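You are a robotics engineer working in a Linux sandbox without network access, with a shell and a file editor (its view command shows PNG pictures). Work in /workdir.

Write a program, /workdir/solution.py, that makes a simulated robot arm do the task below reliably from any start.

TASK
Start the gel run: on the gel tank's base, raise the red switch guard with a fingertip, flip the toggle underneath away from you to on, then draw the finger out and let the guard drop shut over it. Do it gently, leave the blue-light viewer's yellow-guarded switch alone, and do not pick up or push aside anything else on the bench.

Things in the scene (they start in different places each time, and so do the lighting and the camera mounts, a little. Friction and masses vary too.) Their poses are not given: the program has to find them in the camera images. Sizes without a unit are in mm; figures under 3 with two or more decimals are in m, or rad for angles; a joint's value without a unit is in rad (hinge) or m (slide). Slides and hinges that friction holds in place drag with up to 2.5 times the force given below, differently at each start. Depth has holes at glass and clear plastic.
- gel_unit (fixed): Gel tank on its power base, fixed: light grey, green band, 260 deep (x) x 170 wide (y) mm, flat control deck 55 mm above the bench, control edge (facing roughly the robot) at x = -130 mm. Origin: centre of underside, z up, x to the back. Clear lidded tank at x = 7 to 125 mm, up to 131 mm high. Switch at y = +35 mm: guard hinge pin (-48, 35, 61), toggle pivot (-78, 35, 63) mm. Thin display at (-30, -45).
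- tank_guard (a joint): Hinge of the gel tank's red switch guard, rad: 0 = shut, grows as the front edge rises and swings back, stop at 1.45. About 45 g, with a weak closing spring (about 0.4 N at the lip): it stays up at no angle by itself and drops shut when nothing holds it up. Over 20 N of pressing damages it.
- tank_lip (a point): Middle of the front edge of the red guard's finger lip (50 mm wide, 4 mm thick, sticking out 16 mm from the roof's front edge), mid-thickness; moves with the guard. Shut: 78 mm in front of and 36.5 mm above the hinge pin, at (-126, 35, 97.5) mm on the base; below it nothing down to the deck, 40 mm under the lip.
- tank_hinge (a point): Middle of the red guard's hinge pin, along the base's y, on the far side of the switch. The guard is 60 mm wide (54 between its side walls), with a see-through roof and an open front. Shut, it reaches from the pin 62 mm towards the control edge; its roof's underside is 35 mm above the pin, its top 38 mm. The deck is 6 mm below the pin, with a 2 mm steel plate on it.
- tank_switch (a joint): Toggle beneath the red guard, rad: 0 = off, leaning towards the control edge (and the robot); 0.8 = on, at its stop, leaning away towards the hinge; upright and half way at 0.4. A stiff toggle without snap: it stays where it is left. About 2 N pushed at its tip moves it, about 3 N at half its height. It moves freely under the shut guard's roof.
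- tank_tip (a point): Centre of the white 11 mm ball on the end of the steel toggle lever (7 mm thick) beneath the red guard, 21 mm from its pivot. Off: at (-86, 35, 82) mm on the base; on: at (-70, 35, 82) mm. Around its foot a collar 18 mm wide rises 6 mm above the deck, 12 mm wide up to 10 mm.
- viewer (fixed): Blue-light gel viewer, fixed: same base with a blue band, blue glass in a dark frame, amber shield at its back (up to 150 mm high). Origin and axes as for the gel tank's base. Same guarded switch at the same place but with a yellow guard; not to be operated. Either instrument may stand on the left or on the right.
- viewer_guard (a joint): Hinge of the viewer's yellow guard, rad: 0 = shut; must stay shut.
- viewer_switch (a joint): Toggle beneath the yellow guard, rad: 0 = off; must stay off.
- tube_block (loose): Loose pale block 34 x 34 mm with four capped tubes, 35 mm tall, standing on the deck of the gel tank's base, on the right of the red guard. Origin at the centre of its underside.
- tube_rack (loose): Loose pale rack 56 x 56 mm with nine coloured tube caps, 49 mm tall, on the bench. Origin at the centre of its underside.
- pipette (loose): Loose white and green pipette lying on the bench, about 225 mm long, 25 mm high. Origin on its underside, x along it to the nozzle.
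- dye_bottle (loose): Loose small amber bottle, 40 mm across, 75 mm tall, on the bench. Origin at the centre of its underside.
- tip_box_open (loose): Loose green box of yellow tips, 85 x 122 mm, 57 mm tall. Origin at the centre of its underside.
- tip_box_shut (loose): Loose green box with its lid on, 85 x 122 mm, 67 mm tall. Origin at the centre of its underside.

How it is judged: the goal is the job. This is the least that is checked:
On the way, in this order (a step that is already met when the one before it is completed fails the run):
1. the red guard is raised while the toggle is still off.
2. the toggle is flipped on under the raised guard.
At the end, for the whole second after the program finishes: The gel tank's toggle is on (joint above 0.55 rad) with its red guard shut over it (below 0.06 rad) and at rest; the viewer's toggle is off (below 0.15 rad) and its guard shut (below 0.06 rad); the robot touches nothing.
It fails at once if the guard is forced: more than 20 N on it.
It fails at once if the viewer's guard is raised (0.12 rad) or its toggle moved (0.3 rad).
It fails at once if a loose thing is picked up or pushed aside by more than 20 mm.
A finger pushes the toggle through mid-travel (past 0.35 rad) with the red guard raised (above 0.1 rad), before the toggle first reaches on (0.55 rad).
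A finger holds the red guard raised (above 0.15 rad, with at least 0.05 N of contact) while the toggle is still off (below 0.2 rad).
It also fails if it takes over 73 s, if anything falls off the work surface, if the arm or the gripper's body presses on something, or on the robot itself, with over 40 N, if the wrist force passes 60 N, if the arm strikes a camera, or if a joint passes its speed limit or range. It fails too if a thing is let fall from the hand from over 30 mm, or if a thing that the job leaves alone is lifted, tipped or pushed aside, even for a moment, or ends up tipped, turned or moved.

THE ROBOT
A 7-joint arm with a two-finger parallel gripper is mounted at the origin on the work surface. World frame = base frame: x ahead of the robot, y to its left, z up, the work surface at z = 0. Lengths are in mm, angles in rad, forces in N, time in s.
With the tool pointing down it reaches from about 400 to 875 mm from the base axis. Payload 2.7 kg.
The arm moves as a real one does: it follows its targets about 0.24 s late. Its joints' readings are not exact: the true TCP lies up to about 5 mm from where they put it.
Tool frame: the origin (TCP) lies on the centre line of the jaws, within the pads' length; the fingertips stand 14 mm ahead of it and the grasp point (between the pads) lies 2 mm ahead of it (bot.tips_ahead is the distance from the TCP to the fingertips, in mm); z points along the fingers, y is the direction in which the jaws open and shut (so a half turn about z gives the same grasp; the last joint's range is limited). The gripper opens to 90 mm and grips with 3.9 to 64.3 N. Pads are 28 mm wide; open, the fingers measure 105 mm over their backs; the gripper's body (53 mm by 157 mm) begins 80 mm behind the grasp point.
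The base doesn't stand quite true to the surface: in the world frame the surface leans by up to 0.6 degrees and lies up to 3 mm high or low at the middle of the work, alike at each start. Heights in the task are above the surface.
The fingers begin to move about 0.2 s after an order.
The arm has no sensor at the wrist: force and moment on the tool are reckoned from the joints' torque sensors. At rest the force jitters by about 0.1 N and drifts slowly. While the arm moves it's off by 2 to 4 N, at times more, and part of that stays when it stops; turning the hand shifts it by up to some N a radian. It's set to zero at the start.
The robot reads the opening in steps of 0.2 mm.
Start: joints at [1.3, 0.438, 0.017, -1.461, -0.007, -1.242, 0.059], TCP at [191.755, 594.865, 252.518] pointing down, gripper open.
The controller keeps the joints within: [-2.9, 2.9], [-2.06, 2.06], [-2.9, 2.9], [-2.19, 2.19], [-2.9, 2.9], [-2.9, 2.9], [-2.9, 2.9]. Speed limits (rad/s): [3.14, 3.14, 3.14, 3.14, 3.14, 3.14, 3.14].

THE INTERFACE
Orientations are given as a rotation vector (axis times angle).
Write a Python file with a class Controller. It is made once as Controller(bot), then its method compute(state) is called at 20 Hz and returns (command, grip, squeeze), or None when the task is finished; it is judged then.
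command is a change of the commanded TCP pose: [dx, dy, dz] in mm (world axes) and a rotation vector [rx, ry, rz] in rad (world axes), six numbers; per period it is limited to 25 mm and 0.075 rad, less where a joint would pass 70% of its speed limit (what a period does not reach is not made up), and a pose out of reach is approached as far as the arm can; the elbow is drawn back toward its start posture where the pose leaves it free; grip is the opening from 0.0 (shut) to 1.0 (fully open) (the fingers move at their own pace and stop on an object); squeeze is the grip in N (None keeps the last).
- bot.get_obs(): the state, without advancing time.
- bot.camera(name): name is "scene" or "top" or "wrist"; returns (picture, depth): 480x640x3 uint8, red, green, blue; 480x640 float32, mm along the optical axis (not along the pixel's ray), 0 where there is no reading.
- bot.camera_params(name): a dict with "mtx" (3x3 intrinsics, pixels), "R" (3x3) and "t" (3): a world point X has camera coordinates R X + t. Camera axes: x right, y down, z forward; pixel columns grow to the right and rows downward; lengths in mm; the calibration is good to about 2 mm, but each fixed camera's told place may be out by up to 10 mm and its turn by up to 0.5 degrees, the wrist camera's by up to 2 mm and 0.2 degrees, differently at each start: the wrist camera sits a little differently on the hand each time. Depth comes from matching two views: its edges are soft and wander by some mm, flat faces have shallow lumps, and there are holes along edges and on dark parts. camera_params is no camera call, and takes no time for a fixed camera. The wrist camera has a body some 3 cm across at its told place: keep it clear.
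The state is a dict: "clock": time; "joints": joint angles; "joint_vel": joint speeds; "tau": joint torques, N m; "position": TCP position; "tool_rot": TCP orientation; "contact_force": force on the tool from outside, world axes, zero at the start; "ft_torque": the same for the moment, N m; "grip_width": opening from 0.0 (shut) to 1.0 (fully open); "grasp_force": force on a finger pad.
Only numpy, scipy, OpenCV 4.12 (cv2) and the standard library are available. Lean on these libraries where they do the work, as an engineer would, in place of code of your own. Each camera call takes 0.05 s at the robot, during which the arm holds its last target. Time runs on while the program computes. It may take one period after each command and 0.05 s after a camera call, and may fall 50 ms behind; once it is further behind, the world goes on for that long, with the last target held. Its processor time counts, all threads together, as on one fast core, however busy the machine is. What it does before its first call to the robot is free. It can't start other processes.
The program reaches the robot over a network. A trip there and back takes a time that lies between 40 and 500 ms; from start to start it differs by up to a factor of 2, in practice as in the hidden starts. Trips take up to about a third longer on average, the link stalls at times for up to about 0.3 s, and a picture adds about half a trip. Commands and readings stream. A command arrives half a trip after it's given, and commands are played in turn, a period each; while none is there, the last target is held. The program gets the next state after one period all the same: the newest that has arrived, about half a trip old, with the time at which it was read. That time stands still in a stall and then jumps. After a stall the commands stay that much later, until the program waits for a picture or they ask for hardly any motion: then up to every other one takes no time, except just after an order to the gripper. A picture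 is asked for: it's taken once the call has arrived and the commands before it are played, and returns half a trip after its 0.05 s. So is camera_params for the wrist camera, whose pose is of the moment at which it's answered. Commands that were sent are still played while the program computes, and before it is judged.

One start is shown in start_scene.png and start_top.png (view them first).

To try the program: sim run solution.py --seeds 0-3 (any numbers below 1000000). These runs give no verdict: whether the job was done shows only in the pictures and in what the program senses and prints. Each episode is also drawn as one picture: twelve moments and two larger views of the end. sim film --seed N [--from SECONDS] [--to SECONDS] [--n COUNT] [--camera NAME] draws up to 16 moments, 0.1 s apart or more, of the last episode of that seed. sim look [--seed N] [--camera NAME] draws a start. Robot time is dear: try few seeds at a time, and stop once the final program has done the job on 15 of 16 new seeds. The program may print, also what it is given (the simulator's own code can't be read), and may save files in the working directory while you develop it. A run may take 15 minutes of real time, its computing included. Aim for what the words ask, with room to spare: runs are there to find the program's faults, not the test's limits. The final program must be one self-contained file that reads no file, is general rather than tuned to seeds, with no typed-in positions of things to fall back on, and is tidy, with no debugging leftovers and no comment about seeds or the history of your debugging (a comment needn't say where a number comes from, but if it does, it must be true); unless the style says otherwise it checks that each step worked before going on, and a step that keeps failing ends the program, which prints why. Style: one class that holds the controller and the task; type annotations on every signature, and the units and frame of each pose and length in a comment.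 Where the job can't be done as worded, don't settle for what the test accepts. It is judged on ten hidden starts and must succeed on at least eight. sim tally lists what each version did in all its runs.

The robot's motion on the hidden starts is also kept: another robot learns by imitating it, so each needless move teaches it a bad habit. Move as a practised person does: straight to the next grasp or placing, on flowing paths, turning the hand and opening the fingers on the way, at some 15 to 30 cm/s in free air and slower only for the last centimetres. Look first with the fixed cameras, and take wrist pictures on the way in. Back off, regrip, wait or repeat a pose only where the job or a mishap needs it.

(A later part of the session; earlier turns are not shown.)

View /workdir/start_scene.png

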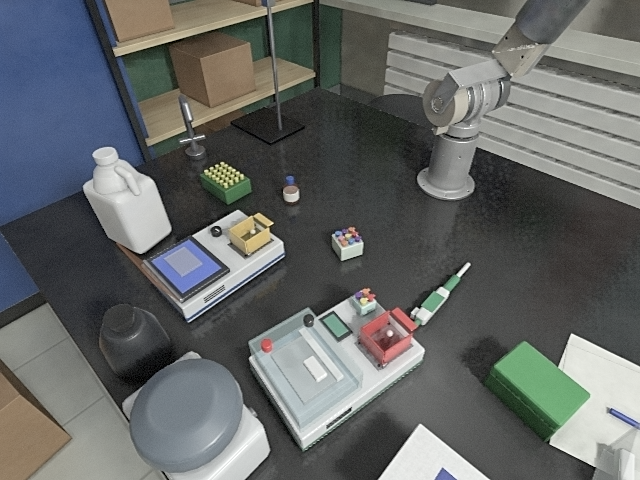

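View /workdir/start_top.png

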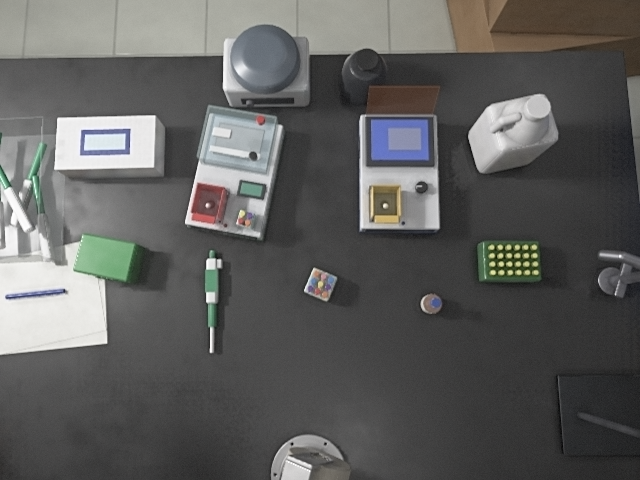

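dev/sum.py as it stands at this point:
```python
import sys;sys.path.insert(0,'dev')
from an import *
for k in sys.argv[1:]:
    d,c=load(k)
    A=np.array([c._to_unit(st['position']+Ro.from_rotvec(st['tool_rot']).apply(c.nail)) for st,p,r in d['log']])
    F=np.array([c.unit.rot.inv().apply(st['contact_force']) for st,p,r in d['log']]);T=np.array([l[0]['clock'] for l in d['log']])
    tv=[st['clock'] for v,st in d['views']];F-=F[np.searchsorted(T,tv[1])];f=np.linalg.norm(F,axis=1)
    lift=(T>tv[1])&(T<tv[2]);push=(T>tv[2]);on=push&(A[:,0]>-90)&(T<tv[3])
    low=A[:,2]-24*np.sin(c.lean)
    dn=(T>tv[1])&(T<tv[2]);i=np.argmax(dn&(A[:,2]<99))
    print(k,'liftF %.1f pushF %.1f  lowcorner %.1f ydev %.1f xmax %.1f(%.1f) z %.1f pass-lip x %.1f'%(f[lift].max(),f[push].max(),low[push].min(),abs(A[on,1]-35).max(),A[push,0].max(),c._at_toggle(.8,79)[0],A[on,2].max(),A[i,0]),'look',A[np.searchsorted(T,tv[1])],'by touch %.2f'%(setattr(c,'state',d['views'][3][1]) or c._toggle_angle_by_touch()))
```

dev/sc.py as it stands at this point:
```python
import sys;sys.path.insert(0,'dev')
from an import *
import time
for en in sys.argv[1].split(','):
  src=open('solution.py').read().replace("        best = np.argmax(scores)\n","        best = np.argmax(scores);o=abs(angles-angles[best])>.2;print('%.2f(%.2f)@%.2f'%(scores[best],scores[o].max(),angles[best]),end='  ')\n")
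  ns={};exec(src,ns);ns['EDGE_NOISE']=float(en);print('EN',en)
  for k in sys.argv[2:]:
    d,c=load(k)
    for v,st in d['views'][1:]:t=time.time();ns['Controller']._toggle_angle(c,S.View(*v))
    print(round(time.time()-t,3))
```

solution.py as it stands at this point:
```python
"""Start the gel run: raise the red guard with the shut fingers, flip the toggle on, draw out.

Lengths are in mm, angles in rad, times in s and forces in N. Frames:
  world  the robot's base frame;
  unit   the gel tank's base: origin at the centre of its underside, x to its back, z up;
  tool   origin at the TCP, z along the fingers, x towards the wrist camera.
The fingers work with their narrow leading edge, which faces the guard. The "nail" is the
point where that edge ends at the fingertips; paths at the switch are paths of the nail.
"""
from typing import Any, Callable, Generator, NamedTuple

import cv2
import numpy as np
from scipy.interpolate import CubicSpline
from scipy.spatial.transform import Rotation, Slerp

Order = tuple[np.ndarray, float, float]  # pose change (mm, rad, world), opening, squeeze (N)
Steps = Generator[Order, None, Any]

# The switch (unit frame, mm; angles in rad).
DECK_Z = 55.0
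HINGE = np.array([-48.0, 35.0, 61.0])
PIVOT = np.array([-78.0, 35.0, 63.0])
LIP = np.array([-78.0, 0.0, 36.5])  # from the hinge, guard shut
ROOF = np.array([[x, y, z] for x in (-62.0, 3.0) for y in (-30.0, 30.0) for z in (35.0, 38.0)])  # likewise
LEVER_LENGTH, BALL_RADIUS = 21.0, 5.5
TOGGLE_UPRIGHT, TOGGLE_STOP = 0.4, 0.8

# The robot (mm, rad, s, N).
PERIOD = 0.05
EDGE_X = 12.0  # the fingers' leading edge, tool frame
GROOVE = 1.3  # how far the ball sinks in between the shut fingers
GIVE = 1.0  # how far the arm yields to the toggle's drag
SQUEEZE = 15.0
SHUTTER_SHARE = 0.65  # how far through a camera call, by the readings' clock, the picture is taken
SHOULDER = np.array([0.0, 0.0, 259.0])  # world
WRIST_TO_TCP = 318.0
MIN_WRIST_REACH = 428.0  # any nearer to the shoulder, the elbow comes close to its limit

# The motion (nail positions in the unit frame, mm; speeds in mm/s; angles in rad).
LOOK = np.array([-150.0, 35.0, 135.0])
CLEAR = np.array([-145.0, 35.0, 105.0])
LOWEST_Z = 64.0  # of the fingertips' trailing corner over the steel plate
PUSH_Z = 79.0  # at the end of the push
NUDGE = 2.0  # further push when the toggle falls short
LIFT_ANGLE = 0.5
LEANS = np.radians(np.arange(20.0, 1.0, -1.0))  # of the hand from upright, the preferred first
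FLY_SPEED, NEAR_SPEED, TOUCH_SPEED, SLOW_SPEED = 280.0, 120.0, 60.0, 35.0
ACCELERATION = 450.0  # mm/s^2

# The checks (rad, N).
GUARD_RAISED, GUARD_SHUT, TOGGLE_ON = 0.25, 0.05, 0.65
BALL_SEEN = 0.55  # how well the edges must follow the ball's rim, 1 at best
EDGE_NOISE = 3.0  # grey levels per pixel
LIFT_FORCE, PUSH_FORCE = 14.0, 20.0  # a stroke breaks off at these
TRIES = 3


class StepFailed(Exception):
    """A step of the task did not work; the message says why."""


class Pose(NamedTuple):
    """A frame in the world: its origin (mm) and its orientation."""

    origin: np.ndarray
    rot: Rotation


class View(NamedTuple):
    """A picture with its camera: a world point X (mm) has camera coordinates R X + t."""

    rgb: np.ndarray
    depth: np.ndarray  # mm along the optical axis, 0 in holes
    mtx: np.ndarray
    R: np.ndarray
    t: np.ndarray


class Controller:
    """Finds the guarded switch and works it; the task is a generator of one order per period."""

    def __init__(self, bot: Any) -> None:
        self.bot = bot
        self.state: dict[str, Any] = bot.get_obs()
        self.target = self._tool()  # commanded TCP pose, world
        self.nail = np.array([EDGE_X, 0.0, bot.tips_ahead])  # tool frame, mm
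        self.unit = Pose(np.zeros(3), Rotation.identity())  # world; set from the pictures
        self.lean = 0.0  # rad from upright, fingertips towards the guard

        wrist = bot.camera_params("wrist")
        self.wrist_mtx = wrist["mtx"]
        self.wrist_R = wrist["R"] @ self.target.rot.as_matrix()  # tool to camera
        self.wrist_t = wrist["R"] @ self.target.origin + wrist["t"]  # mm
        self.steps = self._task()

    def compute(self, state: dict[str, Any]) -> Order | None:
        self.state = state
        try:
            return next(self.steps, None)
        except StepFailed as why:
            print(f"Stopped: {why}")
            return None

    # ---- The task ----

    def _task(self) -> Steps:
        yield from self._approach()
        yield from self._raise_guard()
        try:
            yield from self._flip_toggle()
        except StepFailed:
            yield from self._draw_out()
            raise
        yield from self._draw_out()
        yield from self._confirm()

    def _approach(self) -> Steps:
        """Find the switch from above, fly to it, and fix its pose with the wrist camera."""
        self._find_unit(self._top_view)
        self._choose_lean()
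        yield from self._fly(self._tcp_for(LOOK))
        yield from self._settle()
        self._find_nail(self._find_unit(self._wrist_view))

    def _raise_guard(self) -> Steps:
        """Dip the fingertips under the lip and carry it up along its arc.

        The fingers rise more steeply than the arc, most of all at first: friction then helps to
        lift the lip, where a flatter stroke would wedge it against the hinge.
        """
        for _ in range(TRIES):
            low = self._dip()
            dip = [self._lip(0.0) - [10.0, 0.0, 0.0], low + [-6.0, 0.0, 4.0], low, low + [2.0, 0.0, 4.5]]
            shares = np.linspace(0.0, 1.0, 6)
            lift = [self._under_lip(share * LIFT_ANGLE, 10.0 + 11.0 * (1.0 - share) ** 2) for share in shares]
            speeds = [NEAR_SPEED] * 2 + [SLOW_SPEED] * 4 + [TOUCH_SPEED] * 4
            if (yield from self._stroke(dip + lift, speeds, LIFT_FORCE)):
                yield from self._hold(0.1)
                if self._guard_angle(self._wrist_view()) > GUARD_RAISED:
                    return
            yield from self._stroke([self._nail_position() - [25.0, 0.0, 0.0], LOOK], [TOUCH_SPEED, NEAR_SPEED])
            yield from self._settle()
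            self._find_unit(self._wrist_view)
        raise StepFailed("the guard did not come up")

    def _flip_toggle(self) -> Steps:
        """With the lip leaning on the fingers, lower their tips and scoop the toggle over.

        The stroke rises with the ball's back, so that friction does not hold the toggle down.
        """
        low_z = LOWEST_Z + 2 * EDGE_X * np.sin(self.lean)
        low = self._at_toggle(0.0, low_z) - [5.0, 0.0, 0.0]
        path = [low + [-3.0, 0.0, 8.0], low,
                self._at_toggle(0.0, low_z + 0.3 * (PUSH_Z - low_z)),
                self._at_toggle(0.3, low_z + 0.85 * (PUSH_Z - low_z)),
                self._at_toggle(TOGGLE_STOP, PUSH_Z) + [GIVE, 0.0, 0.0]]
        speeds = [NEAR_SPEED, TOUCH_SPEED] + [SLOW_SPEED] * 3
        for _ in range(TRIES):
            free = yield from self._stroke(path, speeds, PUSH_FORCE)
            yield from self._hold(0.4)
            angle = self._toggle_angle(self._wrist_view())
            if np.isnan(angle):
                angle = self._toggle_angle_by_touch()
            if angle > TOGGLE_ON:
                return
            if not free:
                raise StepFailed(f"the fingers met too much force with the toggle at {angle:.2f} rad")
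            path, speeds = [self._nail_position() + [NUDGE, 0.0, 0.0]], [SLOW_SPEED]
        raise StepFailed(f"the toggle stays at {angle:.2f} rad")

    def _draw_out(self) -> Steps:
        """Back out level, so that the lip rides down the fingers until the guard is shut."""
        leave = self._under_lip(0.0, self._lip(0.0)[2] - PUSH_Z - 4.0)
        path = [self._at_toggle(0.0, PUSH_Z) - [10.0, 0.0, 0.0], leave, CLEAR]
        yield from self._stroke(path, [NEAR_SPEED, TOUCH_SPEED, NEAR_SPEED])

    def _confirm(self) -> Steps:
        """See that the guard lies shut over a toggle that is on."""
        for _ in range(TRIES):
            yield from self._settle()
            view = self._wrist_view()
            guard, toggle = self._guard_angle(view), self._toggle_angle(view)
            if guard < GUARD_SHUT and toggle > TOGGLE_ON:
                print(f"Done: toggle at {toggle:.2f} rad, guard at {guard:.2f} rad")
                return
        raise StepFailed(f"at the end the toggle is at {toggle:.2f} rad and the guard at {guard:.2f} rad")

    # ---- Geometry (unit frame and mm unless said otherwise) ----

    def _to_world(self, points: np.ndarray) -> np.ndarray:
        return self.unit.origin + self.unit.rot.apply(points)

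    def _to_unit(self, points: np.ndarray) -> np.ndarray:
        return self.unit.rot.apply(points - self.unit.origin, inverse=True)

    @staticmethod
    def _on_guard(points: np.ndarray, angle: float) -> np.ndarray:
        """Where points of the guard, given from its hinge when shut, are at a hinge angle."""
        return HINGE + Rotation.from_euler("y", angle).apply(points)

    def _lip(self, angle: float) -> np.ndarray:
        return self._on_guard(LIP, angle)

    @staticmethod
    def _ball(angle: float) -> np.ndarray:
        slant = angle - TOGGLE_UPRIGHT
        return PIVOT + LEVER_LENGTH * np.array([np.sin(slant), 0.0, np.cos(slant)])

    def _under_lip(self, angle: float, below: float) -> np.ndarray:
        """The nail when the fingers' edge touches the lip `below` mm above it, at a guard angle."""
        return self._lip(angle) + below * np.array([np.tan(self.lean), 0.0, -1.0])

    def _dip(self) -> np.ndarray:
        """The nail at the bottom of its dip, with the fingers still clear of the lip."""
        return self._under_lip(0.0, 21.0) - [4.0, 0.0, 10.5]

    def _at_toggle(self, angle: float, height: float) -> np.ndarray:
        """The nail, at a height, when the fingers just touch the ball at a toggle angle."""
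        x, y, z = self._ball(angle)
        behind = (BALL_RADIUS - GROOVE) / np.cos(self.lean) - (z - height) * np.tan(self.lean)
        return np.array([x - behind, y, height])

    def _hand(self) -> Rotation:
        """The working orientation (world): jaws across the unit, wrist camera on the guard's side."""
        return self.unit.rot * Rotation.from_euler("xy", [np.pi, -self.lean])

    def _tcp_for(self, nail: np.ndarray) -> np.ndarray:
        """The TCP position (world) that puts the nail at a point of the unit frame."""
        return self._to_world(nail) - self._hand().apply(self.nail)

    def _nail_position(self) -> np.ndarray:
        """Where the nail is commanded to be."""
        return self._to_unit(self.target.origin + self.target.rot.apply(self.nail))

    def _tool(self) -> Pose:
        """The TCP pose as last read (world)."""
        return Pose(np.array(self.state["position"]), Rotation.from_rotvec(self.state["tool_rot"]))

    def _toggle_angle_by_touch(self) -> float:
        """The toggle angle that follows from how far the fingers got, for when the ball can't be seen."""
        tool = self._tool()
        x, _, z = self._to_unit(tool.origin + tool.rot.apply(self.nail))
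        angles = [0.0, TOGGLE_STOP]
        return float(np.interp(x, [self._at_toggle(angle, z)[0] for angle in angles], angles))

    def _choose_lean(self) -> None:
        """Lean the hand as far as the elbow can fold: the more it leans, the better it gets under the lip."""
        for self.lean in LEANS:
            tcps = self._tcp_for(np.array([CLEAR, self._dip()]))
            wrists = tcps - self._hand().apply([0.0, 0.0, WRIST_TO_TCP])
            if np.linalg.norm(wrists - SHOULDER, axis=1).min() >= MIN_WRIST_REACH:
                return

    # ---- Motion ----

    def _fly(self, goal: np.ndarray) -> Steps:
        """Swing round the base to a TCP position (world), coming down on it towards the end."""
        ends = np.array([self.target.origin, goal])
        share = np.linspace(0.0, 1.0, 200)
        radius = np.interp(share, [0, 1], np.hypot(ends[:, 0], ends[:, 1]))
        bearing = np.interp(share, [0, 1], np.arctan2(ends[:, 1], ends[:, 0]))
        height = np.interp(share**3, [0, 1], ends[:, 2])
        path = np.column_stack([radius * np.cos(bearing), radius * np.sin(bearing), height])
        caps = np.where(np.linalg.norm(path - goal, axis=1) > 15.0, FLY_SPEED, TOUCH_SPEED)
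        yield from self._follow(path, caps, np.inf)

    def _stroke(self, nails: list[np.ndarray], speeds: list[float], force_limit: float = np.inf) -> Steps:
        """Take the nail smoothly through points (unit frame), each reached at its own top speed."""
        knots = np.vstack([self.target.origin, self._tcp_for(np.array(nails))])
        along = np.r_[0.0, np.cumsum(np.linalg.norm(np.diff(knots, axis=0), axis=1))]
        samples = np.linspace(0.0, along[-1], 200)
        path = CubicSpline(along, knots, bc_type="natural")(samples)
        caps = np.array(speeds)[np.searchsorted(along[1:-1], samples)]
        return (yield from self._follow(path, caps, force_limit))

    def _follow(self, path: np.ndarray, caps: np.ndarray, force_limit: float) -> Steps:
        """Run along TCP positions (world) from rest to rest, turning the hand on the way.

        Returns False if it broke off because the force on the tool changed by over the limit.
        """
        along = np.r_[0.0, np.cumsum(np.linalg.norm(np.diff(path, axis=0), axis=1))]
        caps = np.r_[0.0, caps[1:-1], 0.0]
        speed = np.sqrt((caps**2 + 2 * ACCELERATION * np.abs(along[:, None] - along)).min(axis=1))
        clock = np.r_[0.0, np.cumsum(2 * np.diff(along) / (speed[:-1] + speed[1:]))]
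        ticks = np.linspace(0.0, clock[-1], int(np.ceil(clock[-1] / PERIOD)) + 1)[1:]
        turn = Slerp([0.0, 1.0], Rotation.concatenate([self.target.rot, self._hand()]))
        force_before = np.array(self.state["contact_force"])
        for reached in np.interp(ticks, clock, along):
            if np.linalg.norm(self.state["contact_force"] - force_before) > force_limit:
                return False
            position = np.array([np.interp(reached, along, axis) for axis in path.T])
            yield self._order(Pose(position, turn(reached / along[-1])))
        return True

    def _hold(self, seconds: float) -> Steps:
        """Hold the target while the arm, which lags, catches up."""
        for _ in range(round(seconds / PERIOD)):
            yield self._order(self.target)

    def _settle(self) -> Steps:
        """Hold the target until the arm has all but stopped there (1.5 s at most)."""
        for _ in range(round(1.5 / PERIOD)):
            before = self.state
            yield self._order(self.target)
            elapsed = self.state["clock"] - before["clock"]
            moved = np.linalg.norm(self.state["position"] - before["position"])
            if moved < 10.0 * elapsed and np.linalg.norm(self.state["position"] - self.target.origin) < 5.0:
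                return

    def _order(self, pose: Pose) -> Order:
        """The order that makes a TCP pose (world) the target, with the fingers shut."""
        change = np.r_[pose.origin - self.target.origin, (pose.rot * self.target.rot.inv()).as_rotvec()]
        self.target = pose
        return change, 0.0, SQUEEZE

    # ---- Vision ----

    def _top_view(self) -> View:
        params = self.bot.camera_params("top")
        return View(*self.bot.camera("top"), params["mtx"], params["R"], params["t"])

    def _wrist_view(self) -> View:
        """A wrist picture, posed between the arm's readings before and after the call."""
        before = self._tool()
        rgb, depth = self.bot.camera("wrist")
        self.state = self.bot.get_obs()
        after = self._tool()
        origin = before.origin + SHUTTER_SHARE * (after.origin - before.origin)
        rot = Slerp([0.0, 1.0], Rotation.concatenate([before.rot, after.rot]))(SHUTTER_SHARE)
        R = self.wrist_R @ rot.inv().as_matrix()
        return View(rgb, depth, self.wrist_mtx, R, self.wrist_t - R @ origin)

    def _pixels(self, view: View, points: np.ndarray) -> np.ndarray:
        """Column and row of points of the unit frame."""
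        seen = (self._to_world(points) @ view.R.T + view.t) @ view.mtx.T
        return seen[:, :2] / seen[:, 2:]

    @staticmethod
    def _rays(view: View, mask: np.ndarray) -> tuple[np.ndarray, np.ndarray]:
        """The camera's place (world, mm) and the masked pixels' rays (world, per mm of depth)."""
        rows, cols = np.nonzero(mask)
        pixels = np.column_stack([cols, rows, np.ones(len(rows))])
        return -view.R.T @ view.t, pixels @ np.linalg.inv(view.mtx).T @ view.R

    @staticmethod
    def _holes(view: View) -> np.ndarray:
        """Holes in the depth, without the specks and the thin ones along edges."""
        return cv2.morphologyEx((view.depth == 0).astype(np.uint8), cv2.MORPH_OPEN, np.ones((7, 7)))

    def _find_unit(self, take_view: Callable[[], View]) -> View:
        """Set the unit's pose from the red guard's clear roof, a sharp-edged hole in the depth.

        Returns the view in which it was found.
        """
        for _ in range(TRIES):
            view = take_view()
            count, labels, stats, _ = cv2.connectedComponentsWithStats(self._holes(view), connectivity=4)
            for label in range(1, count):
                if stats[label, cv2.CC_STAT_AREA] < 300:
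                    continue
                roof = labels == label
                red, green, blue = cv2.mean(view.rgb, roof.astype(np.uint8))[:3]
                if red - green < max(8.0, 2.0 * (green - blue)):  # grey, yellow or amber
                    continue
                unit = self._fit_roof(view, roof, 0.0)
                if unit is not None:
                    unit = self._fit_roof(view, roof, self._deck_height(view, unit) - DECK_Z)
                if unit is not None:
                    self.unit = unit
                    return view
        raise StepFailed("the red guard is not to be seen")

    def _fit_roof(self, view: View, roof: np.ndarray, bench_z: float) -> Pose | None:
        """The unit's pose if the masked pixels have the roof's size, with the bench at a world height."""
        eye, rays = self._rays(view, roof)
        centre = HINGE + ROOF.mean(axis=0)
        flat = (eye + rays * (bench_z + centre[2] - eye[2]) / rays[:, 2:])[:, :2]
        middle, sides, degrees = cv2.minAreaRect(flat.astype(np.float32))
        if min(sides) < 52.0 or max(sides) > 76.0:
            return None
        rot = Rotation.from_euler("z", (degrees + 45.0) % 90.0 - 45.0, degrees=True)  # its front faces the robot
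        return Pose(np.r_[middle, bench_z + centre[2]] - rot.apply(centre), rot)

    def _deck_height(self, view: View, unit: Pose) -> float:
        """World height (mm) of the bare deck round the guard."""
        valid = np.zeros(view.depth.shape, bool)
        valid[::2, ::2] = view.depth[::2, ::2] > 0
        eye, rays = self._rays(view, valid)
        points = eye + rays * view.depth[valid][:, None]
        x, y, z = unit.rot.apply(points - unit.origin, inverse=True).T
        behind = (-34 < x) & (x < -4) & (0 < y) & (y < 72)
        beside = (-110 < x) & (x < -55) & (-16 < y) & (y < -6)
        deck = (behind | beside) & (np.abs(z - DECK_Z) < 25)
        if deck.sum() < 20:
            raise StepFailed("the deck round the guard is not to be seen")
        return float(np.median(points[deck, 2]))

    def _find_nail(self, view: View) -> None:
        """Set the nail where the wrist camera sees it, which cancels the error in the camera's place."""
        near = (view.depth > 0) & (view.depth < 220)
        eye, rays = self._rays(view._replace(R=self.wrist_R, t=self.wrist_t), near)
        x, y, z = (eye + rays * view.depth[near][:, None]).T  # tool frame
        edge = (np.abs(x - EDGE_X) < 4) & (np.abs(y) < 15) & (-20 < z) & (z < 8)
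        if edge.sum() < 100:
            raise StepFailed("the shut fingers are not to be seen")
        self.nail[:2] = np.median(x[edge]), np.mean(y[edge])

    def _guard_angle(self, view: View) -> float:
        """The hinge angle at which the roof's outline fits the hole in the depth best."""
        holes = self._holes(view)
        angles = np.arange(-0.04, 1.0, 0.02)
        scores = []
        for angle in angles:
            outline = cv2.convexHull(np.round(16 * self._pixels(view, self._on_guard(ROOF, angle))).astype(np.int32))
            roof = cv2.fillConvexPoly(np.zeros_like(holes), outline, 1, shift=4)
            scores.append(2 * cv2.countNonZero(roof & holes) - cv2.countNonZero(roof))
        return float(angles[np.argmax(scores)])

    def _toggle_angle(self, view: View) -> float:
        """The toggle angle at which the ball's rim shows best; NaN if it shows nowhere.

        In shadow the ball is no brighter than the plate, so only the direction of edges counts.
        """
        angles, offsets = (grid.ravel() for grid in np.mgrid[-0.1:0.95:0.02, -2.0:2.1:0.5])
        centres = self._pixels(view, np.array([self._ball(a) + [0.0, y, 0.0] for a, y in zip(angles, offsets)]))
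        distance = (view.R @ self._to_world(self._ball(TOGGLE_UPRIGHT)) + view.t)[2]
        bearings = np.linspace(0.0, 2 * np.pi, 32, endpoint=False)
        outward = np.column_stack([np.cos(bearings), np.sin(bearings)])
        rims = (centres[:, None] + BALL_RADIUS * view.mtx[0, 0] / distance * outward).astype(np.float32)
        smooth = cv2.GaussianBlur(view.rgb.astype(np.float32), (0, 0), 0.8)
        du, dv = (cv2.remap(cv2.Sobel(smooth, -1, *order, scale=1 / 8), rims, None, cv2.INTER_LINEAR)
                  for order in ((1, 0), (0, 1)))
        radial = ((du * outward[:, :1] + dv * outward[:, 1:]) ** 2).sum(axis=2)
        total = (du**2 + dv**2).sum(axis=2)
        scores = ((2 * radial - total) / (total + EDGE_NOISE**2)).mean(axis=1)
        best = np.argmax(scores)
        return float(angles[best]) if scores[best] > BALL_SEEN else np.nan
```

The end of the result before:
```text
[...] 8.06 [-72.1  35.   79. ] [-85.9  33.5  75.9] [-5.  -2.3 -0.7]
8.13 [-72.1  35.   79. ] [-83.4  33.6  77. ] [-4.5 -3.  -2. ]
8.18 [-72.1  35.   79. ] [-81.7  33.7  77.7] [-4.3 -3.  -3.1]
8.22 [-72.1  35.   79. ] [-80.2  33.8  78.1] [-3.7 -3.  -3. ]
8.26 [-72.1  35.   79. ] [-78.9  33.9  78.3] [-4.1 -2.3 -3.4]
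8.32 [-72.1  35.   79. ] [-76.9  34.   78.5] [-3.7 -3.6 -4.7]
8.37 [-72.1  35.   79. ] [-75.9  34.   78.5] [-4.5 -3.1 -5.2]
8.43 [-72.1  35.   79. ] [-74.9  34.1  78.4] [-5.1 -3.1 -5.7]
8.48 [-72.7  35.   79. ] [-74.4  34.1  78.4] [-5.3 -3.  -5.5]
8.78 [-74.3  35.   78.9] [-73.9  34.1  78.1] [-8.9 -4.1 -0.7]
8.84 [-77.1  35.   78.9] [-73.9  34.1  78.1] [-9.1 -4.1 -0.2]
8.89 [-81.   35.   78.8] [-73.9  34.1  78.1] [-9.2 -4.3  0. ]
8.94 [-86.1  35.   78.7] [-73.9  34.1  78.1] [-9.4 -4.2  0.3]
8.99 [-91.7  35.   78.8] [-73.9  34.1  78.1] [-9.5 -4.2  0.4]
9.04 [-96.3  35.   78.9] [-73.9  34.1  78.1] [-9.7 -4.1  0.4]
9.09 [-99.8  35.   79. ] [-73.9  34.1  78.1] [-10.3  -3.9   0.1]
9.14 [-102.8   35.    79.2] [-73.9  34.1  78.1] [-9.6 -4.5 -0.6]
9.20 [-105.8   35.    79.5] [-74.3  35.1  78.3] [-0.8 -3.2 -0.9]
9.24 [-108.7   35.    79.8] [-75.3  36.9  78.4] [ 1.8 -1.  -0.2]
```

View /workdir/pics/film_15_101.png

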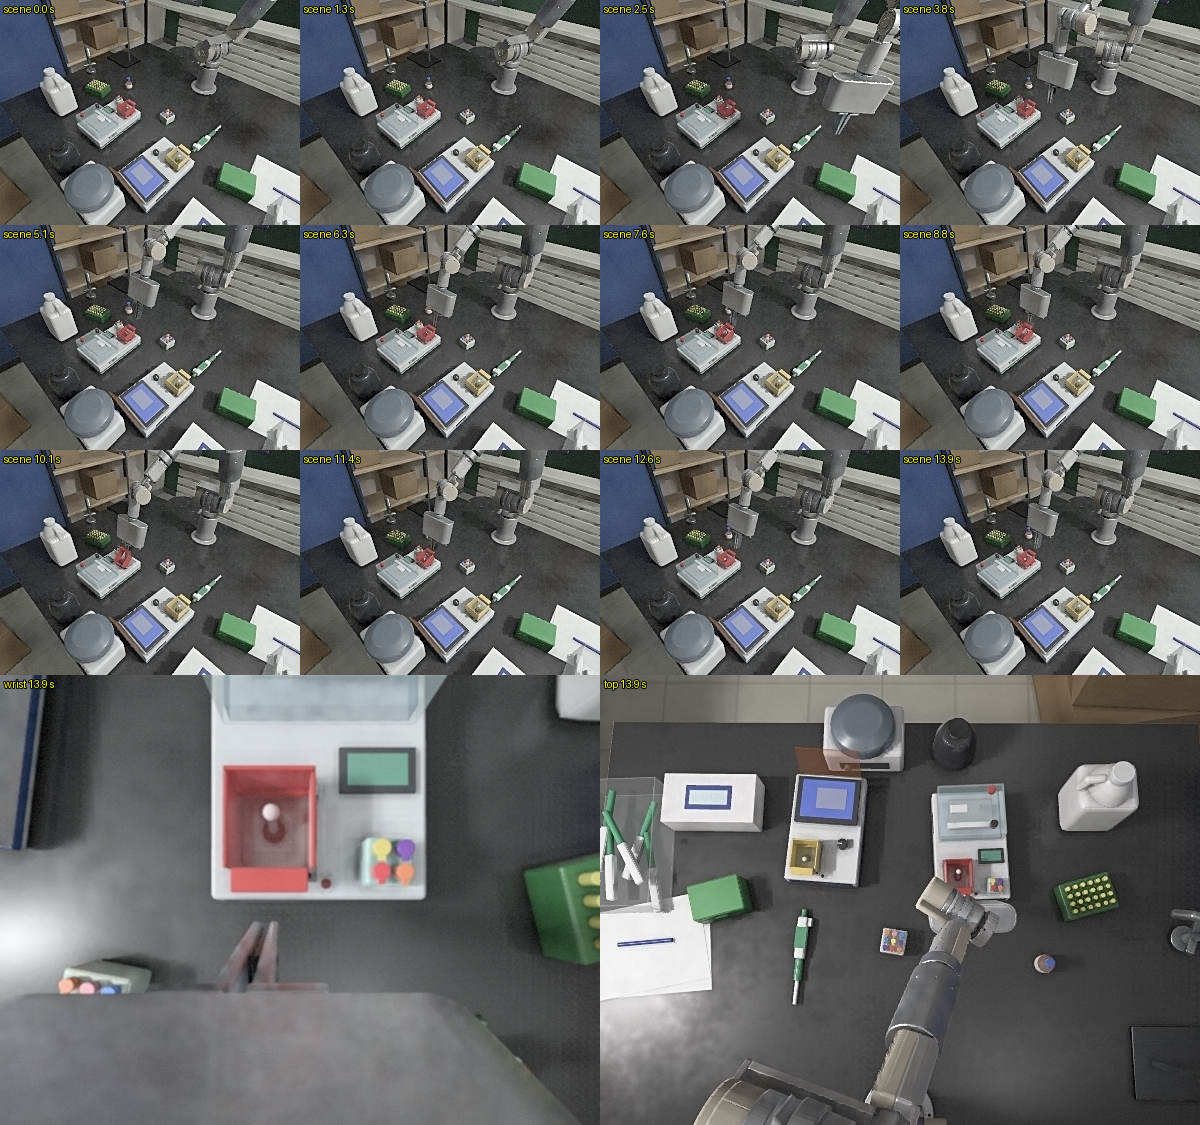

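```bash
cd /workdir; python3 - <<'E'
s=open('solution.py').read()
def rep(a,b):
    global s
    assert s.count(a)==1,a
    s=s.replace(a,b)
rep("(-62.0, 3.0)","(-62.0, 4.0)")
rep("SHUTTER_SHARE = 0.65  # how far through a camera call, by the readings' clock, the picture is taken","SHUTTER_SHARE = 0.8  # of its creep during a camera call, the share a slowing arm has made at the picture")
rep('''            yield from self._hold(0.4)
            angle''','''            yield from self._hold(0.3)
            yield from self._stroke([self._nail_position() - [EASE, 0.0, 0.0]], [SLOW_SPEED])
            angle''')
rep("[self._nail_position() + [NUDGE, 0.0, 0.0]]","[self._nail_position() + [EASE + NUDGE, 0.0, 0.0]]")
rep("NUDGE = 2.0","EASE = 2.0  # let-off after the push, so as not to lean on the toggle's stop while looking\nNUDGE = 1.5")
open('solution.py','w').write(s)
E
cat solution.py dev/wrap.txt > dev/t.py; sim run dev/t.py --seeds 104-106;sim run dev/t.py --seeds 101; python3 dev/sum.py 10 11 12 13;python3 dev/sc.py 3 10 11 12 13; cat solution.py
```

```text
seed 104: ran (12.04 s)
  peaks (forces smoothed over 0.04 s; joint_speed as a share of its limit): {'wrist_N': 6.68, 'joint_speed': 0.19}
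  printed:
    unit 636.1 200.3 -7.1 -10.0
    unit 644.4 197.7 0.1 -10.6
    t 6.7 guard 0.50
    t 8.7 toggle 0.78
    t 10.7 guard 0.00
    t 10.7 toggle 0.80
    Done: toggle at 0.80 rad, guard at 0.00 rad
    saved 11 lean 20.0 nail [11.5  0.4 14. ] q4 -1.984148236580497
seed 105: ran (13.06 s)
  peaks (forces smoothed over 0.04 s; joint_speed as a share of its limit): {'wrist_N': 5.44, 'joint_speed': 0.16}
  printed:
    unit 646.2 222.4 -3.9 0.3
    unit 632.7 209.8 2.6 0.4
    t 7.0 guard 0.50
    t 9.2 toggle 0.80
    t 11.6 guard 0.02
    t 11.6 toggle 0.82
    Done: toggle at 0.82 rad, guard at 0.02 rad
    saved 10 lean 20.0 nail [13.4  2.3 14. ] q4 -2.068116756281551
seed 106: ran (14.53 s)
  peaks (forces smoothed over 0.04 s; joint_speed as a share of its limit): {'wrist_N': 6.6, 'joint_speed': 0.17}
  printed:
    unit 652.1 -212.6 -6.5 -2.9
    unit 654.5 -202.3 1.0 -1.1
    t 8.7 guard 0.48
    t 10.9 toggle 0.76
    t 13.1 guard -0.02
    t 13.1 toggle 0.82
    Done: toggle at 0.82 rad, guard at -0.02 rad
    saved 12 lean 20.0 nail [13.  1. 14.] q4 -2.093138255713355
seed 104 drawn, picture: /workdir/pics/film_18_104.png
seed 105 drawn, picture: /workdir/pics/film_18_105.png
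seed 106 drawn, picture: /workdir/pics/film_18_106.png
3 run
seed 101: ran (13.87 s)
  peaks (forces smoothed over 0.04 s; joint_speed as a share of its limit): {'wrist_N': 16.03, 'joint_speed': 0.15}
  printed:
    unit 612.4 -168.2 -6.2 0.5
    unit 613.2 -162.5 0.8 2.8
    t 8.1 guard 0.50
    t 10.4 toggle 0.76
    t 12.5 guard -0.02
    t 12.5 toggle 0.80
    Done: toggle at 0.80 rad, guard at -0.02 rad
    saved 13 lean 14.0 nail [11.8  0.9 14. ] q4 -2.1119970388703426
seed 101 drawn, picture: /workdir/pics/film_19_101.png
1 run
10 liftF 3.6 pushF 6.2  lowcorner 65.7 ydev 1.4 xmax -72.9(-73.1) z 79.1 pass-lip x -134.7 look [-134.2   44.   130. ] by touch 0.80
11 liftF 1.9 pushF 7.5  lowcorner 65.8 ydev 2.3 xmax -73.7(-73.1) z 78.3 pass-lip x -137.5 look [-159.    33.8  127.2] by touch 0.75
12 liftF 3.2 pushF 6.2  lowcorner 65.4 ydev 0.9 xmax -73.7(-73.1) z 78.5 pass-lip x -136.0 look [-149.9   28.8  128.9] by touch 0.74
13 liftF 3.8 pushF 16.9  lowcorner 65.2 ydev 1.2 xmax -73.7(-73.3) z 78.9 pass-lip x -136.1 look [-149.5   34.9  128.9] by touch 0.78
EN 3
0.99(0.32)@0.00  0.41(0.17)@0.42  0.91(0.19)@0.80  0.98(0.47)@0.82  0.025
0.99(0.17)@-0.02  0.41(0.14)@0.42  0.90(0.21)@0.78  0.98(0.41)@0.80  0.027
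0.97(0.24)@0.02  0.38(0.23)@0.38  0.93(0.16)@0.76  0.97(0.50)@0.82  0.019
0.98(0.19)@-0.02  0.51(0.43)@0.28  0.73(0.15)@0.76  0.98(0.47)@0.80  0.027
"""Start the gel run: raise the red guard with the shut fingers, flip the toggle on, draw out.

Lengths are in mm, angles in rad, times in s and forces in N. Frames:
  world  the robot's base frame;
  unit   the gel tank's base: origin at the centre of its underside, x to its back, z up;
  tool   origin at the TCP, z along the fingers, x towards the wrist camera.
The fingers work with their narrow leading edge, which faces the guard. The "nail" is the
point where that edge ends at the fingertips; paths at the switch are paths of the nail.
"""
from typing import Any, Callable, Generator, NamedTuple

import cv2
import numpy as np
from scipy.interpolate import CubicSpline
from scipy.spatial.transform import Rotation, Slerp

Order = tuple[np.ndarray, float, float]  # pose change (mm, rad, world), opening, squeeze (N)
Steps = Generator[Order, None, Any]

# The switch (unit frame, mm; angles in rad).
DECK_Z = 55.0
HINGE = np.array([-48.0, 35.0, 61.0])
PIVOT = np.array([-78.0, 35.0, 63.0])
LIP = np.array([-78.0, 0.0, 36.5])  # from the hinge, guard shut
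ROOF = np.array([[x, y, z] for x in (-62.0, 4.0) for y in (-30.0, 30.0) for z in (35.0, 38.0)])  # likewise
LEVER_LENGTH, BALL_RADIUS = 21.0, 5.5
TOGGLE_UPRIGHT, TOGGLE_STOP = 0.4, 0.8

# The robot (mm, rad, s, N).
PERIOD = 0.05
EDGE_X = 12.0  # the fingers' leading edge, tool frame
GROOVE = 1.3  # how far the ball sinks in between the shut fingers
GIVE = 1.0  # how far the arm yields to the toggle's drag
SQUEEZE = 15.0
SHUTTER_SHARE = 0.8  # of its creep during a camera call, the share a slowing arm has made at the picture
SHOULDER = np.array([0.0, 0.0, 259.0])  # world
WRIST_TO_TCP = 318.0
MIN_WRIST_REACH = 428.0  # any nearer to the shoulder, the elbow comes close to its limit

# The motion (nail positions in the unit frame, mm; speeds in mm/s; angles in rad).
LOOK = np.array([-150.0, 35.0, 135.0])
CLEAR = np.array([-145.0, 35.0, 105.0])
LOWEST_Z = 64.0  # of the fingertips' trailing corner over the steel plate
PUSH_Z = 79.0  # at the end of the push
EASE = 2.0  # let-off after the push, so as not to lean on the toggle's stop while looking
NUDGE = 1.5  # further push when the toggle falls short
LIFT_ANGLE = 0.5
LEANS = np.radians(np.arange(20.0, 1.0, -1.0))  # of the hand from upright, the preferred first
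FLY_SPEED, NEAR_SPEED, TOUCH_SPEED, SLOW_SPEED = 280.0, 120.0, 60.0, 35.0
ACCELERATION = 450.0  # mm/s^2

# The checks (rad, N).
GUARD_RAISED, GUARD_SHUT, TOGGLE_ON = 0.25, 0.05, 0.65
BALL_SEEN = 0.55  # how well the edges must follow the ball's rim, 1 at best
EDGE_NOISE = 3.0  # grey levels per pixel
LIFT_FORCE, PUSH_FORCE = 14.0, 20.0  # a stroke breaks off at these
TRIES = 3


class StepFailed(Exception):
    """A step of the task did not work; the message says why."""


class Pose(NamedTuple):
    """A frame in the world: its origin (mm) and its orientation."""

    origin: np.ndarray
    rot: Rotation


class View(NamedTuple):
    """A picture with its camera: a world point X (mm) has camera coordinates R X + t."""

    rgb: np.ndarray
    depth: np.ndarray  # mm along the optical axis, 0 in holes
    mtx: np.ndarray
    R: np.ndarray
    t: np.ndarray


class Controller:
    """Finds the guarded switch and works it; the task is a generator of one order per period."""

    def __init__(self, bot: Any) -> None:
        self.bot = bot
        self.state: dict[str, Any] = bot.get_obs()
        self.target = self._tool()  # commanded TCP pose, world
        self.nail = np.array([EDGE_X, 0.0, bot.tips_ahead])  # tool frame, mm
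        self.unit = Pose(np.zeros(3), Rotation.identity())  # world; set from the pictures
        self.lean = 0.0  # rad from upright, fingertips towards the guard

        wrist = bot.camera_params("wrist")
        self.wrist_mtx = wrist["mtx"]
        self.wrist_R = wrist["R"] @ self.target.rot.as_matrix()  # tool to camera
        self.wrist_t = wrist["R"] @ self.target.origin + wrist["t"]  # mm
        self.steps = self._task()

    def compute(self, state: dict[str, Any]) -> Order | None:
        self.state = state
        try:
            return next(self.steps, None)
        except StepFailed as why:
            print(f"Stopped: {why}")
            return None

    # ---- The task ----

    def _task(self) -> Steps:
        yield from self._approach()
        yield from self._raise_guard()
        try:
            yield from self._flip_toggle()
        except StepFailed:
            yield from self._draw_out()
            raise
        yield from self._draw_out()
        yield from self._confirm()

    def _approach(self) -> Steps:
        """Find the switch from above, fly to it, and fix its pose with the wrist camera."""
        self._find_unit(self._top_view)
        self._choose_lean()
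        yield from self._fly(self._tcp_for(LOOK))
        yield from self._settle()
        self._find_nail(self._find_unit(self._wrist_view))

    def _raise_guard(self) -> Steps:
        """Dip the fingertips under the lip and carry it up along its arc.

        The fingers rise more steeply than the arc, most of all at first: friction then helps to
        lift the lip, where a flatter stroke would wedge it against the hinge.
        """
        for _ in range(TRIES):
            low = self._dip()
            dip = [self._lip(0.0) - [10.0, 0.0, 0.0], low + [-6.0, 0.0, 4.0], low, low + [2.0, 0.0, 4.5]]
            shares = np.linspace(0.0, 1.0, 6)
            lift = [self._under_lip(share * LIFT_ANGLE, 10.0 + 11.0 * (1.0 - share) ** 2) for share in shares]
            speeds = [NEAR_SPEED] * 2 + [SLOW_SPEED] * 4 + [TOUCH_SPEED] * 4
            if (yield from self._stroke(dip + lift, speeds, LIFT_FORCE)):
                yield from self._hold(0.1)
                if self._guard_angle(self._wrist_view()) > GUARD_RAISED:
                    return
            yield from self._stroke([self._nail_position() - [25.0, 0.0, 0.0], LOOK], [TOUCH_SPEED, NEAR_SPEED])
            yield from self._settle()
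            self._find_unit(self._wrist_view)
        raise StepFailed("the guard did not come up")

    def _flip_toggle(self) -> Steps:
        """With the lip leaning on the fingers, lower their tips and scoop the toggle over.

        The stroke rises with the ball's back, so that friction does not hold the toggle down.
        """
        low_z = LOWEST_Z + 2 * EDGE_X * np.sin(self.lean)
        low = self._at_toggle(0.0, low_z) - [5.0, 0.0, 0.0]
        path = [low + [-3.0, 0.0, 8.0], low,
                self._at_toggle(0.0, low_z + 0.3 * (PUSH_Z - low_z)),
                self._at_toggle(0.3, low_z + 0.85 * (PUSH_Z - low_z)),
                self._at_toggle(TOGGLE_STOP, PUSH_Z) + [GIVE, 0.0, 0.0]]
        speeds = [NEAR_SPEED, TOUCH_SPEED] + [SLOW_SPEED] * 3
        for _ in range(TRIES):
            free = yield from self._stroke(path, speeds, PUSH_FORCE)
            yield from self._hold(0.3)
            yield from self._stroke([self._nail_position() - [EASE, 0.0, 0.0]], [SLOW_SPEED])
            angle = self._toggle_angle(self._wrist_view())
            if np.isnan(angle):
                angle = self._toggle_angle_by_touch()
            if angle > TOGGLE_ON:
                return
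            if not free:
                raise StepFailed(f"the fingers met too much force with the toggle at {angle:.2f} rad")
            path, speeds = [self._nail_position() + [EASE + NUDGE, 0.0, 0.0]], [SLOW_SPEED]
        raise StepFailed(f"the toggle stays at {angle:.2f} rad")

    def _draw_out(self) -> Steps:
        """Back out level, so that the lip rides down the fingers until the guard is shut."""
        leave = self._under_lip(0.0, self._lip(0.0)[2] - PUSH_Z - 4.0)
        path = [self._at_toggle(0.0, PUSH_Z) - [10.0, 0.0, 0.0], leave, CLEAR]
        yield from self._stroke(path, [NEAR_SPEED, TOUCH_SPEED, NEAR_SPEED])

    def _confirm(self) -> Steps:
        """See that the guard lies shut over a toggle that is on."""
        for _ in range(TRIES):
            yield from self._settle()
            view = self._wrist_view()
            guard, toggle = self._guard_angle(view), self._toggle_angle(view)
            if guard < GUARD_SHUT and toggle > TOGGLE_ON:
                print(f"Done: toggle at {toggle:.2f} rad, guard at {guard:.2f} rad")
                return
        raise StepFailed(f"at the end the toggle is at {toggle:.2f} rad and the guard at {guard:.2f} rad")

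    # ---- Geometry (unit frame and mm unless said otherwise) ----

    def _to_world(self, points: np.ndarray) -> np.ndarray:
        return self.unit.origin + self.unit.rot.apply(points)

    def _to_unit(self, points: np.ndarray) -> np.ndarray:
        return self.unit.rot.apply(points - self.unit.origin, inverse=True)

    @staticmethod
    def _on_guard(points: np.ndarray, angle: float) -> np.ndarray:
        """Where points of the guard, given from its hinge when shut, are at a hinge angle."""
        return HINGE + Rotation.from_euler("y", angle).apply(points)

    def _lip(self, angle: float) -> np.ndarray:
        return self._on_guard(LIP, angle)

    @staticmethod
    def _ball(angle: float) -> np.ndarray:
        slant = angle - TOGGLE_UPRIGHT
        return PIVOT + LEVER_LENGTH * np.array([np.sin(slant), 0.0, np.cos(slant)])

    def _under_lip(self, angle: float, below: float) -> np.ndarray:
        """The nail when the fingers' edge touches the lip `below` mm above it, at a guard angle."""
        return self._lip(angle) + below * np.array([np.tan(self.lean), 0.0, -1.0])

    def _dip(self) -> np.ndarray:
        """The nail at the bottom of its dip, with the fingers still clear of the lip."""
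        return self._under_lip(0.0, 21.0) - [4.0, 0.0, 10.5]

    def _at_toggle(self, angle: float, height: float) -> np.ndarray:
        """The nail, at a height, when the fingers just touch the ball at a toggle angle."""
        x, y, z = self._ball(angle)
        behind = (BALL_RADIUS - GROOVE) / np.cos(self.lean) - (z - height) * np.tan(self.lean)
        return np.array([x - behind, y, height])

    def _hand(self) -> Rotation:
        """The working orientation (world): jaws across the unit, wrist camera on the guard's side."""
        return self.unit.rot * Rotation.from_euler("xy", [np.pi, -self.lean])

    def _tcp_for(self, nail: np.ndarray) -> np.ndarray:
        """The TCP position (world) that puts the nail at a point of the unit frame."""
        return self._to_world(nail) - self._hand().apply(self.nail)

    def _nail_position(self) -> np.ndarray:
        """Where the nail is commanded to be."""
        return self._to_unit(self.target.origin + self.target.rot.apply(self.nail))

    def _tool(self) -> Pose:
        """The TCP pose as last read (world)."""
        return Pose(np.array(self.state["position"]), Rotation.from_rotvec(self.state["tool_rot"]))

    def _toggle_angle_by_touch(self) -> float:
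        """The toggle angle that follows from how far the fingers got, for when the ball can't be seen."""
        tool = self._tool()
        x, _, z = self._to_unit(tool.origin + tool.rot.apply(self.nail))
        angles = [0.0, TOGGLE_STOP]
        return float(np.interp(x, [self._at_toggle(angle, z)[0] for angle in angles], angles))

    def _choose_lean(self) -> None:
        """Lean the hand as far as the elbow can fold: the more it leans, the better it gets under the lip."""
        for self.lean in LEANS:
            tcps = self._tcp_for(np.array([CLEAR, self._dip()]))
            wrists = tcps - self._hand().apply([0.0, 0.0, WRIST_TO_TCP])
            if np.linalg.norm(wrists - SHOULDER, axis=1).min() >= MIN_WRIST_REACH:
                return

    # ---- Motion ----

    def _fly(self, goal: np.ndarray) -> Steps:
        """Swing round the base to a TCP position (world), coming down on it towards the end."""
        ends = np.array([self.target.origin, goal])
        share = np.linspace(0.0, 1.0, 200)
        radius = np.interp(share, [0, 1], np.hypot(ends[:, 0], ends[:, 1]))
        bearing = np.interp(share, [0, 1], np.arctan2(ends[:, 1], ends[:, 0]))
        height = np.interp(share**3, [0, 1], ends[:, 2])
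        path = np.column_stack([radius * np.cos(bearing), radius * np.sin(bearing), height])
        caps = np.where(np.linalg.norm(path - goal, axis=1) > 15.0, FLY_SPEED, TOUCH_SPEED)
        yield from self._follow(path, caps, np.inf)

    def _stroke(self, nails: list[np.ndarray], speeds: list[float], force_limit: float = np.inf) -> Steps:
        """Take the nail smoothly through points (unit frame), each reached at its own top speed."""
        knots = np.vstack([self.target.origin, self._tcp_for(np.array(nails))])
        along = np.r_[0.0, np.cumsum(np.linalg.norm(np.diff(knots, axis=0), axis=1))]
        samples = np.linspace(0.0, along[-1], 200)
        path = CubicSpline(along, knots, bc_type="natural")(samples)
        caps = np.array(speeds)[np.searchsorted(along[1:-1], samples)]
        return (yield from self._follow(path, caps, force_limit))

    def _follow(self, path: np.ndarray, caps: np.ndarray, force_limit: float) -> Steps:
        """Run along TCP positions (world) from rest to rest, turning the hand on the way.

        Returns False if it broke off because the force on the tool changed by over the limit.
        """
        along = np.r_[0.0, np.cumsum(np.linalg.norm(np.diff(path, axis=0), axis=1))]
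        caps = np.r_[0.0, caps[1:-1], 0.0]
        speed = np.sqrt((caps**2 + 2 * ACCELERATION * np.abs(along[:, None] - along)).min(axis=1))
        clock = np.r_[0.0, np.cumsum(2 * np.diff(along) / (speed[:-1] + speed[1:]))]
        ticks = np.linspace(0.0, clock[-1], int(np.ceil(clock[-1] / PERIOD)) + 1)[1:]
        turn = Slerp([0.0, 1.0], Rotation.concatenate([self.target.rot, self._hand()]))
        force_before = np.array(self.state["contact_force"])
        for reached in np.interp(ticks, clock, along):
            if np.linalg.norm(self.state["contact_force"] - force_before) > force_limit:
                return False
            position = np.array([np.interp(reached, along, axis) for axis in path.T])
            yield self._order(Pose(position, turn(reached / along[-1])))
        return True

    def _hold(self, seconds: float) -> Steps:
        """Hold the target while the arm, which lags, catches up."""
        for _ in range(round(seconds / PERIOD)):
            yield self._order(self.target)

    def _settle(self) -> Steps:
        """Hold the target until the arm has all but stopped there (1.5 s at most)."""
        for _ in range(round(1.5 / PERIOD)):
            before = self.state
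            yield self._order(self.target)
            elapsed = self.state["clock"] - before["clock"]
            moved = np.linalg.norm(self.state["position"] - before["position"])
            if moved < 10.0 * elapsed and np.linalg.norm(self.state["position"] - self.target.origin) < 5.0:
                return

    def _order(self, pose: Pose) -> Order:
        """The order that makes a TCP pose (world) the target, with the fingers shut."""
        change = np.r_[pose.origin - self.target.origin, (pose.rot * self.target.rot.inv()).as_rotvec()]
        self.target = pose
        return change, 0.0, SQUEEZE

    # ---- Vision ----

    def _top_view(self) -> View:
        params = self.bot.camera_params("top")
        return View(*self.bot.camera("top"), params["mtx"], params["R"], params["t"])

    def _wrist_view(self) -> View:
        """A wrist picture, posed between the arm's readings before and after the call."""
        before = self._tool()
        rgb, depth = self.bot.camera("wrist")
        self.state = self.bot.get_obs()
        after = self._tool()
        origin = before.origin + SHUTTER_SHARE * (after.origin - before.origin)
        rot = Slerp([0.0, 1.0], Rotation.concatenate([before.rot, after.rot]))(SHUTTER_SHARE)
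        R = self.wrist_R @ rot.inv().as_matrix()
        return View(rgb, depth, self.wrist_mtx, R, self.wrist_t - R @ origin)

    def _pixels(self, view: View, points: np.ndarray) -> np.ndarray:
        """Column and row of points of the unit frame."""
        seen = (self._to_world(points) @ view.R.T + view.t) @ view.mtx.T
        return seen[:, :2] / seen[:, 2:]

    @staticmethod
    def _rays(view: View, mask: np.ndarray) -> tuple[np.ndarray, np.ndarray]:
        """The camera's place (world, mm) and the masked pixels' rays (world, per mm of depth)."""
        rows, cols = np.nonzero(mask)
        pixels = np.column_stack([cols, rows, np.ones(len(rows))])
        return -view.R.T @ view.t, pixels @ np.linalg.inv(view.mtx).T @ view.R

    @staticmethod
    def _holes(view: View) -> np.ndarray:
        """Holes in the depth, without the specks and the thin ones along edges."""
        return cv2.morphologyEx((view.depth == 0).astype(np.uint8), cv2.MORPH_OPEN, np.ones((7, 7)))

    def _find_unit(self, take_view: Callable[[], View]) -> View:
        """Set the unit's pose from the red guard's clear roof, a sharp-edged hole in the depth.

        Returns the view in which it was found.
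        """
        for _ in range(TRIES):
            view = take_view()
            count, labels, stats, _ = cv2.connectedComponentsWithStats(self._holes(view), connectivity=4)
            for label in range(1, count):
                if stats[label, cv2.CC_STAT_AREA] < 300:
                    continue
                roof = labels == label
                red, green, blue = cv2.mean(view.rgb, roof.astype(np.uint8))[:3]
                if red - green < max(8.0, 2.0 * (green - blue)):  # grey, yellow or amber
                    continue
                unit = self._fit_roof(view, roof, 0.0)
                if unit is not None:
                    unit = self._fit_roof(view, roof, self._deck_height(view, unit) - DECK_Z)
                if unit is not None:
                    self.unit = unit
                    return view
        raise StepFailed("the red guard is not to be seen")

    def _fit_roof(self, view: View, roof: np.ndarray, bench_z: float) -> Pose | None:
        """The unit's pose if the masked pixels have the roof's size, with the bench at a world height."""
        eye, rays = self._rays(view, roof)
        centre = HINGE + ROOF.mean(axis=0)
        flat = (eye + rays * (bench_z + centre[2] - eye[2]) / rays[:, 2:])[:, :2]
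        middle, sides, degrees = cv2.minAreaRect(flat.astype(np.float32))
        if min(sides) < 52.0 or max(sides) > 76.0:
            return None
        rot = Rotation.from_euler("z", (degrees + 45.0) % 90.0 - 45.0, degrees=True)  # its front faces the robot
        return Pose(np.r_[middle, bench_z + centre[2]] - rot.apply(centre), rot)

    def _deck_height(self, view: View, unit: Pose) -> float:
        """World height (mm) of the bare deck round the guard."""
        valid = np.zeros(view.depth.shape, bool)
        valid[::2, ::2] = view.depth[::2, ::2] > 0
        eye, rays = self._rays(view, valid)
        points = eye + rays * view.depth[valid][:, None]
        x, y, z = unit.rot.apply(points - unit.origin, inverse=True).T
        behind = (-34 < x) & (x < -4) & (0 < y) & (y < 72)
        beside = (-110 < x) & (x < -55) & (-16 < y) & (y < -6)
        deck = (behind | beside) & (np.abs(z - DECK_Z) < 25)
        if deck.sum() < 20:
            raise StepFailed("the deck round the guard is not to be seen")
        return float(np.median(points[deck, 2]))

    def _find_nail(self, view: View) -> None:
        """Set the nail where the wrist camera sees it, which cancels the error in the camera's place."""
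        near = (view.depth > 0) & (view.depth < 220)
        eye, rays = self._rays(view._replace(R=self.wrist_R, t=self.wrist_t), near)
        x, y, z = (eye + rays * view.depth[near][:, None]).T  # tool frame
        edge = (np.abs(x - EDGE_X) < 4) & (np.abs(y) < 15) & (-20 < z) & (z < 8)
        if edge.sum() < 100:
            raise StepFailed("the shut fingers are not to be seen")
        self.nail[:2] = np.median(x[edge]), np.mean(y[edge])

    def _guard_angle(self, view: View) -> float:
        """The hinge angle at which the roof's outline fits the hole in the depth best."""
        holes = self._holes(view)
        angles = np.arange(-0.04, 1.0, 0.02)
        scores = []
        for angle in angles:
            outline = cv2.convexHull(np.round(16 * self._pixels(view, self._on_guard(ROOF, angle))).astype(np.int32))
            roof = cv2.fillConvexPoly(np.zeros_like(holes), outline, 1, shift=4)
            scores.append(2 * cv2.countNonZero(roof & holes) - cv2.countNonZero(roof))
        return float(angles[np.argmax(scores)])

    def _toggle_angle(self, view: View) -> float:
        """The toggle angle at which the ball's rim shows best; NaN if it shows nowhere.

        In shadow the ball is no brighter than the plate, so only the direction of edges counts.
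        """
        angles, offsets = (grid.ravel() for grid in np.mgrid[-0.1:0.95:0.02, -2.0:2.1:0.5])
        centres = self._pixels(view, np.array([self._ball(a) + [0.0, y, 0.0] for a, y in zip(angles, offsets)]))
        distance = (view.R @ self._to_world(self._ball(TOGGLE_UPRIGHT)) + view.t)[2]
        bearings = np.linspace(0.0, 2 * np.pi, 32, endpoint=False)
        outward = np.column_stack([np.cos(bearings), np.sin(bearings)])
        rims = (centres[:, None] + BALL_RADIUS * view.mtx[0, 0] / distance * outward).astype(np.float32)
        smooth = cv2.GaussianBlur(view.rgb.astype(np.float32), (0, 0), 0.8)
        du, dv = (cv2.remap(cv2.Sobel(smooth, -1, *order, scale=1 / 8), rims, None, cv2.INTER_LINEAR)
                  for order in ((1, 0), (0, 1)))
        radial = ((du * outward[:, :1] + dv * outward[:, 1:]) ** 2).sum(axis=2)
        total = (du**2 + dv**2).sum(axis=2)
        scores = ((2 * radial - total) / (total + EDGE_NOISE**2)).mean(axis=1)
        best = np.argmax(scores)
        return float(angles[best]) if scores[best] > BALL_SEEN else np.nan
```

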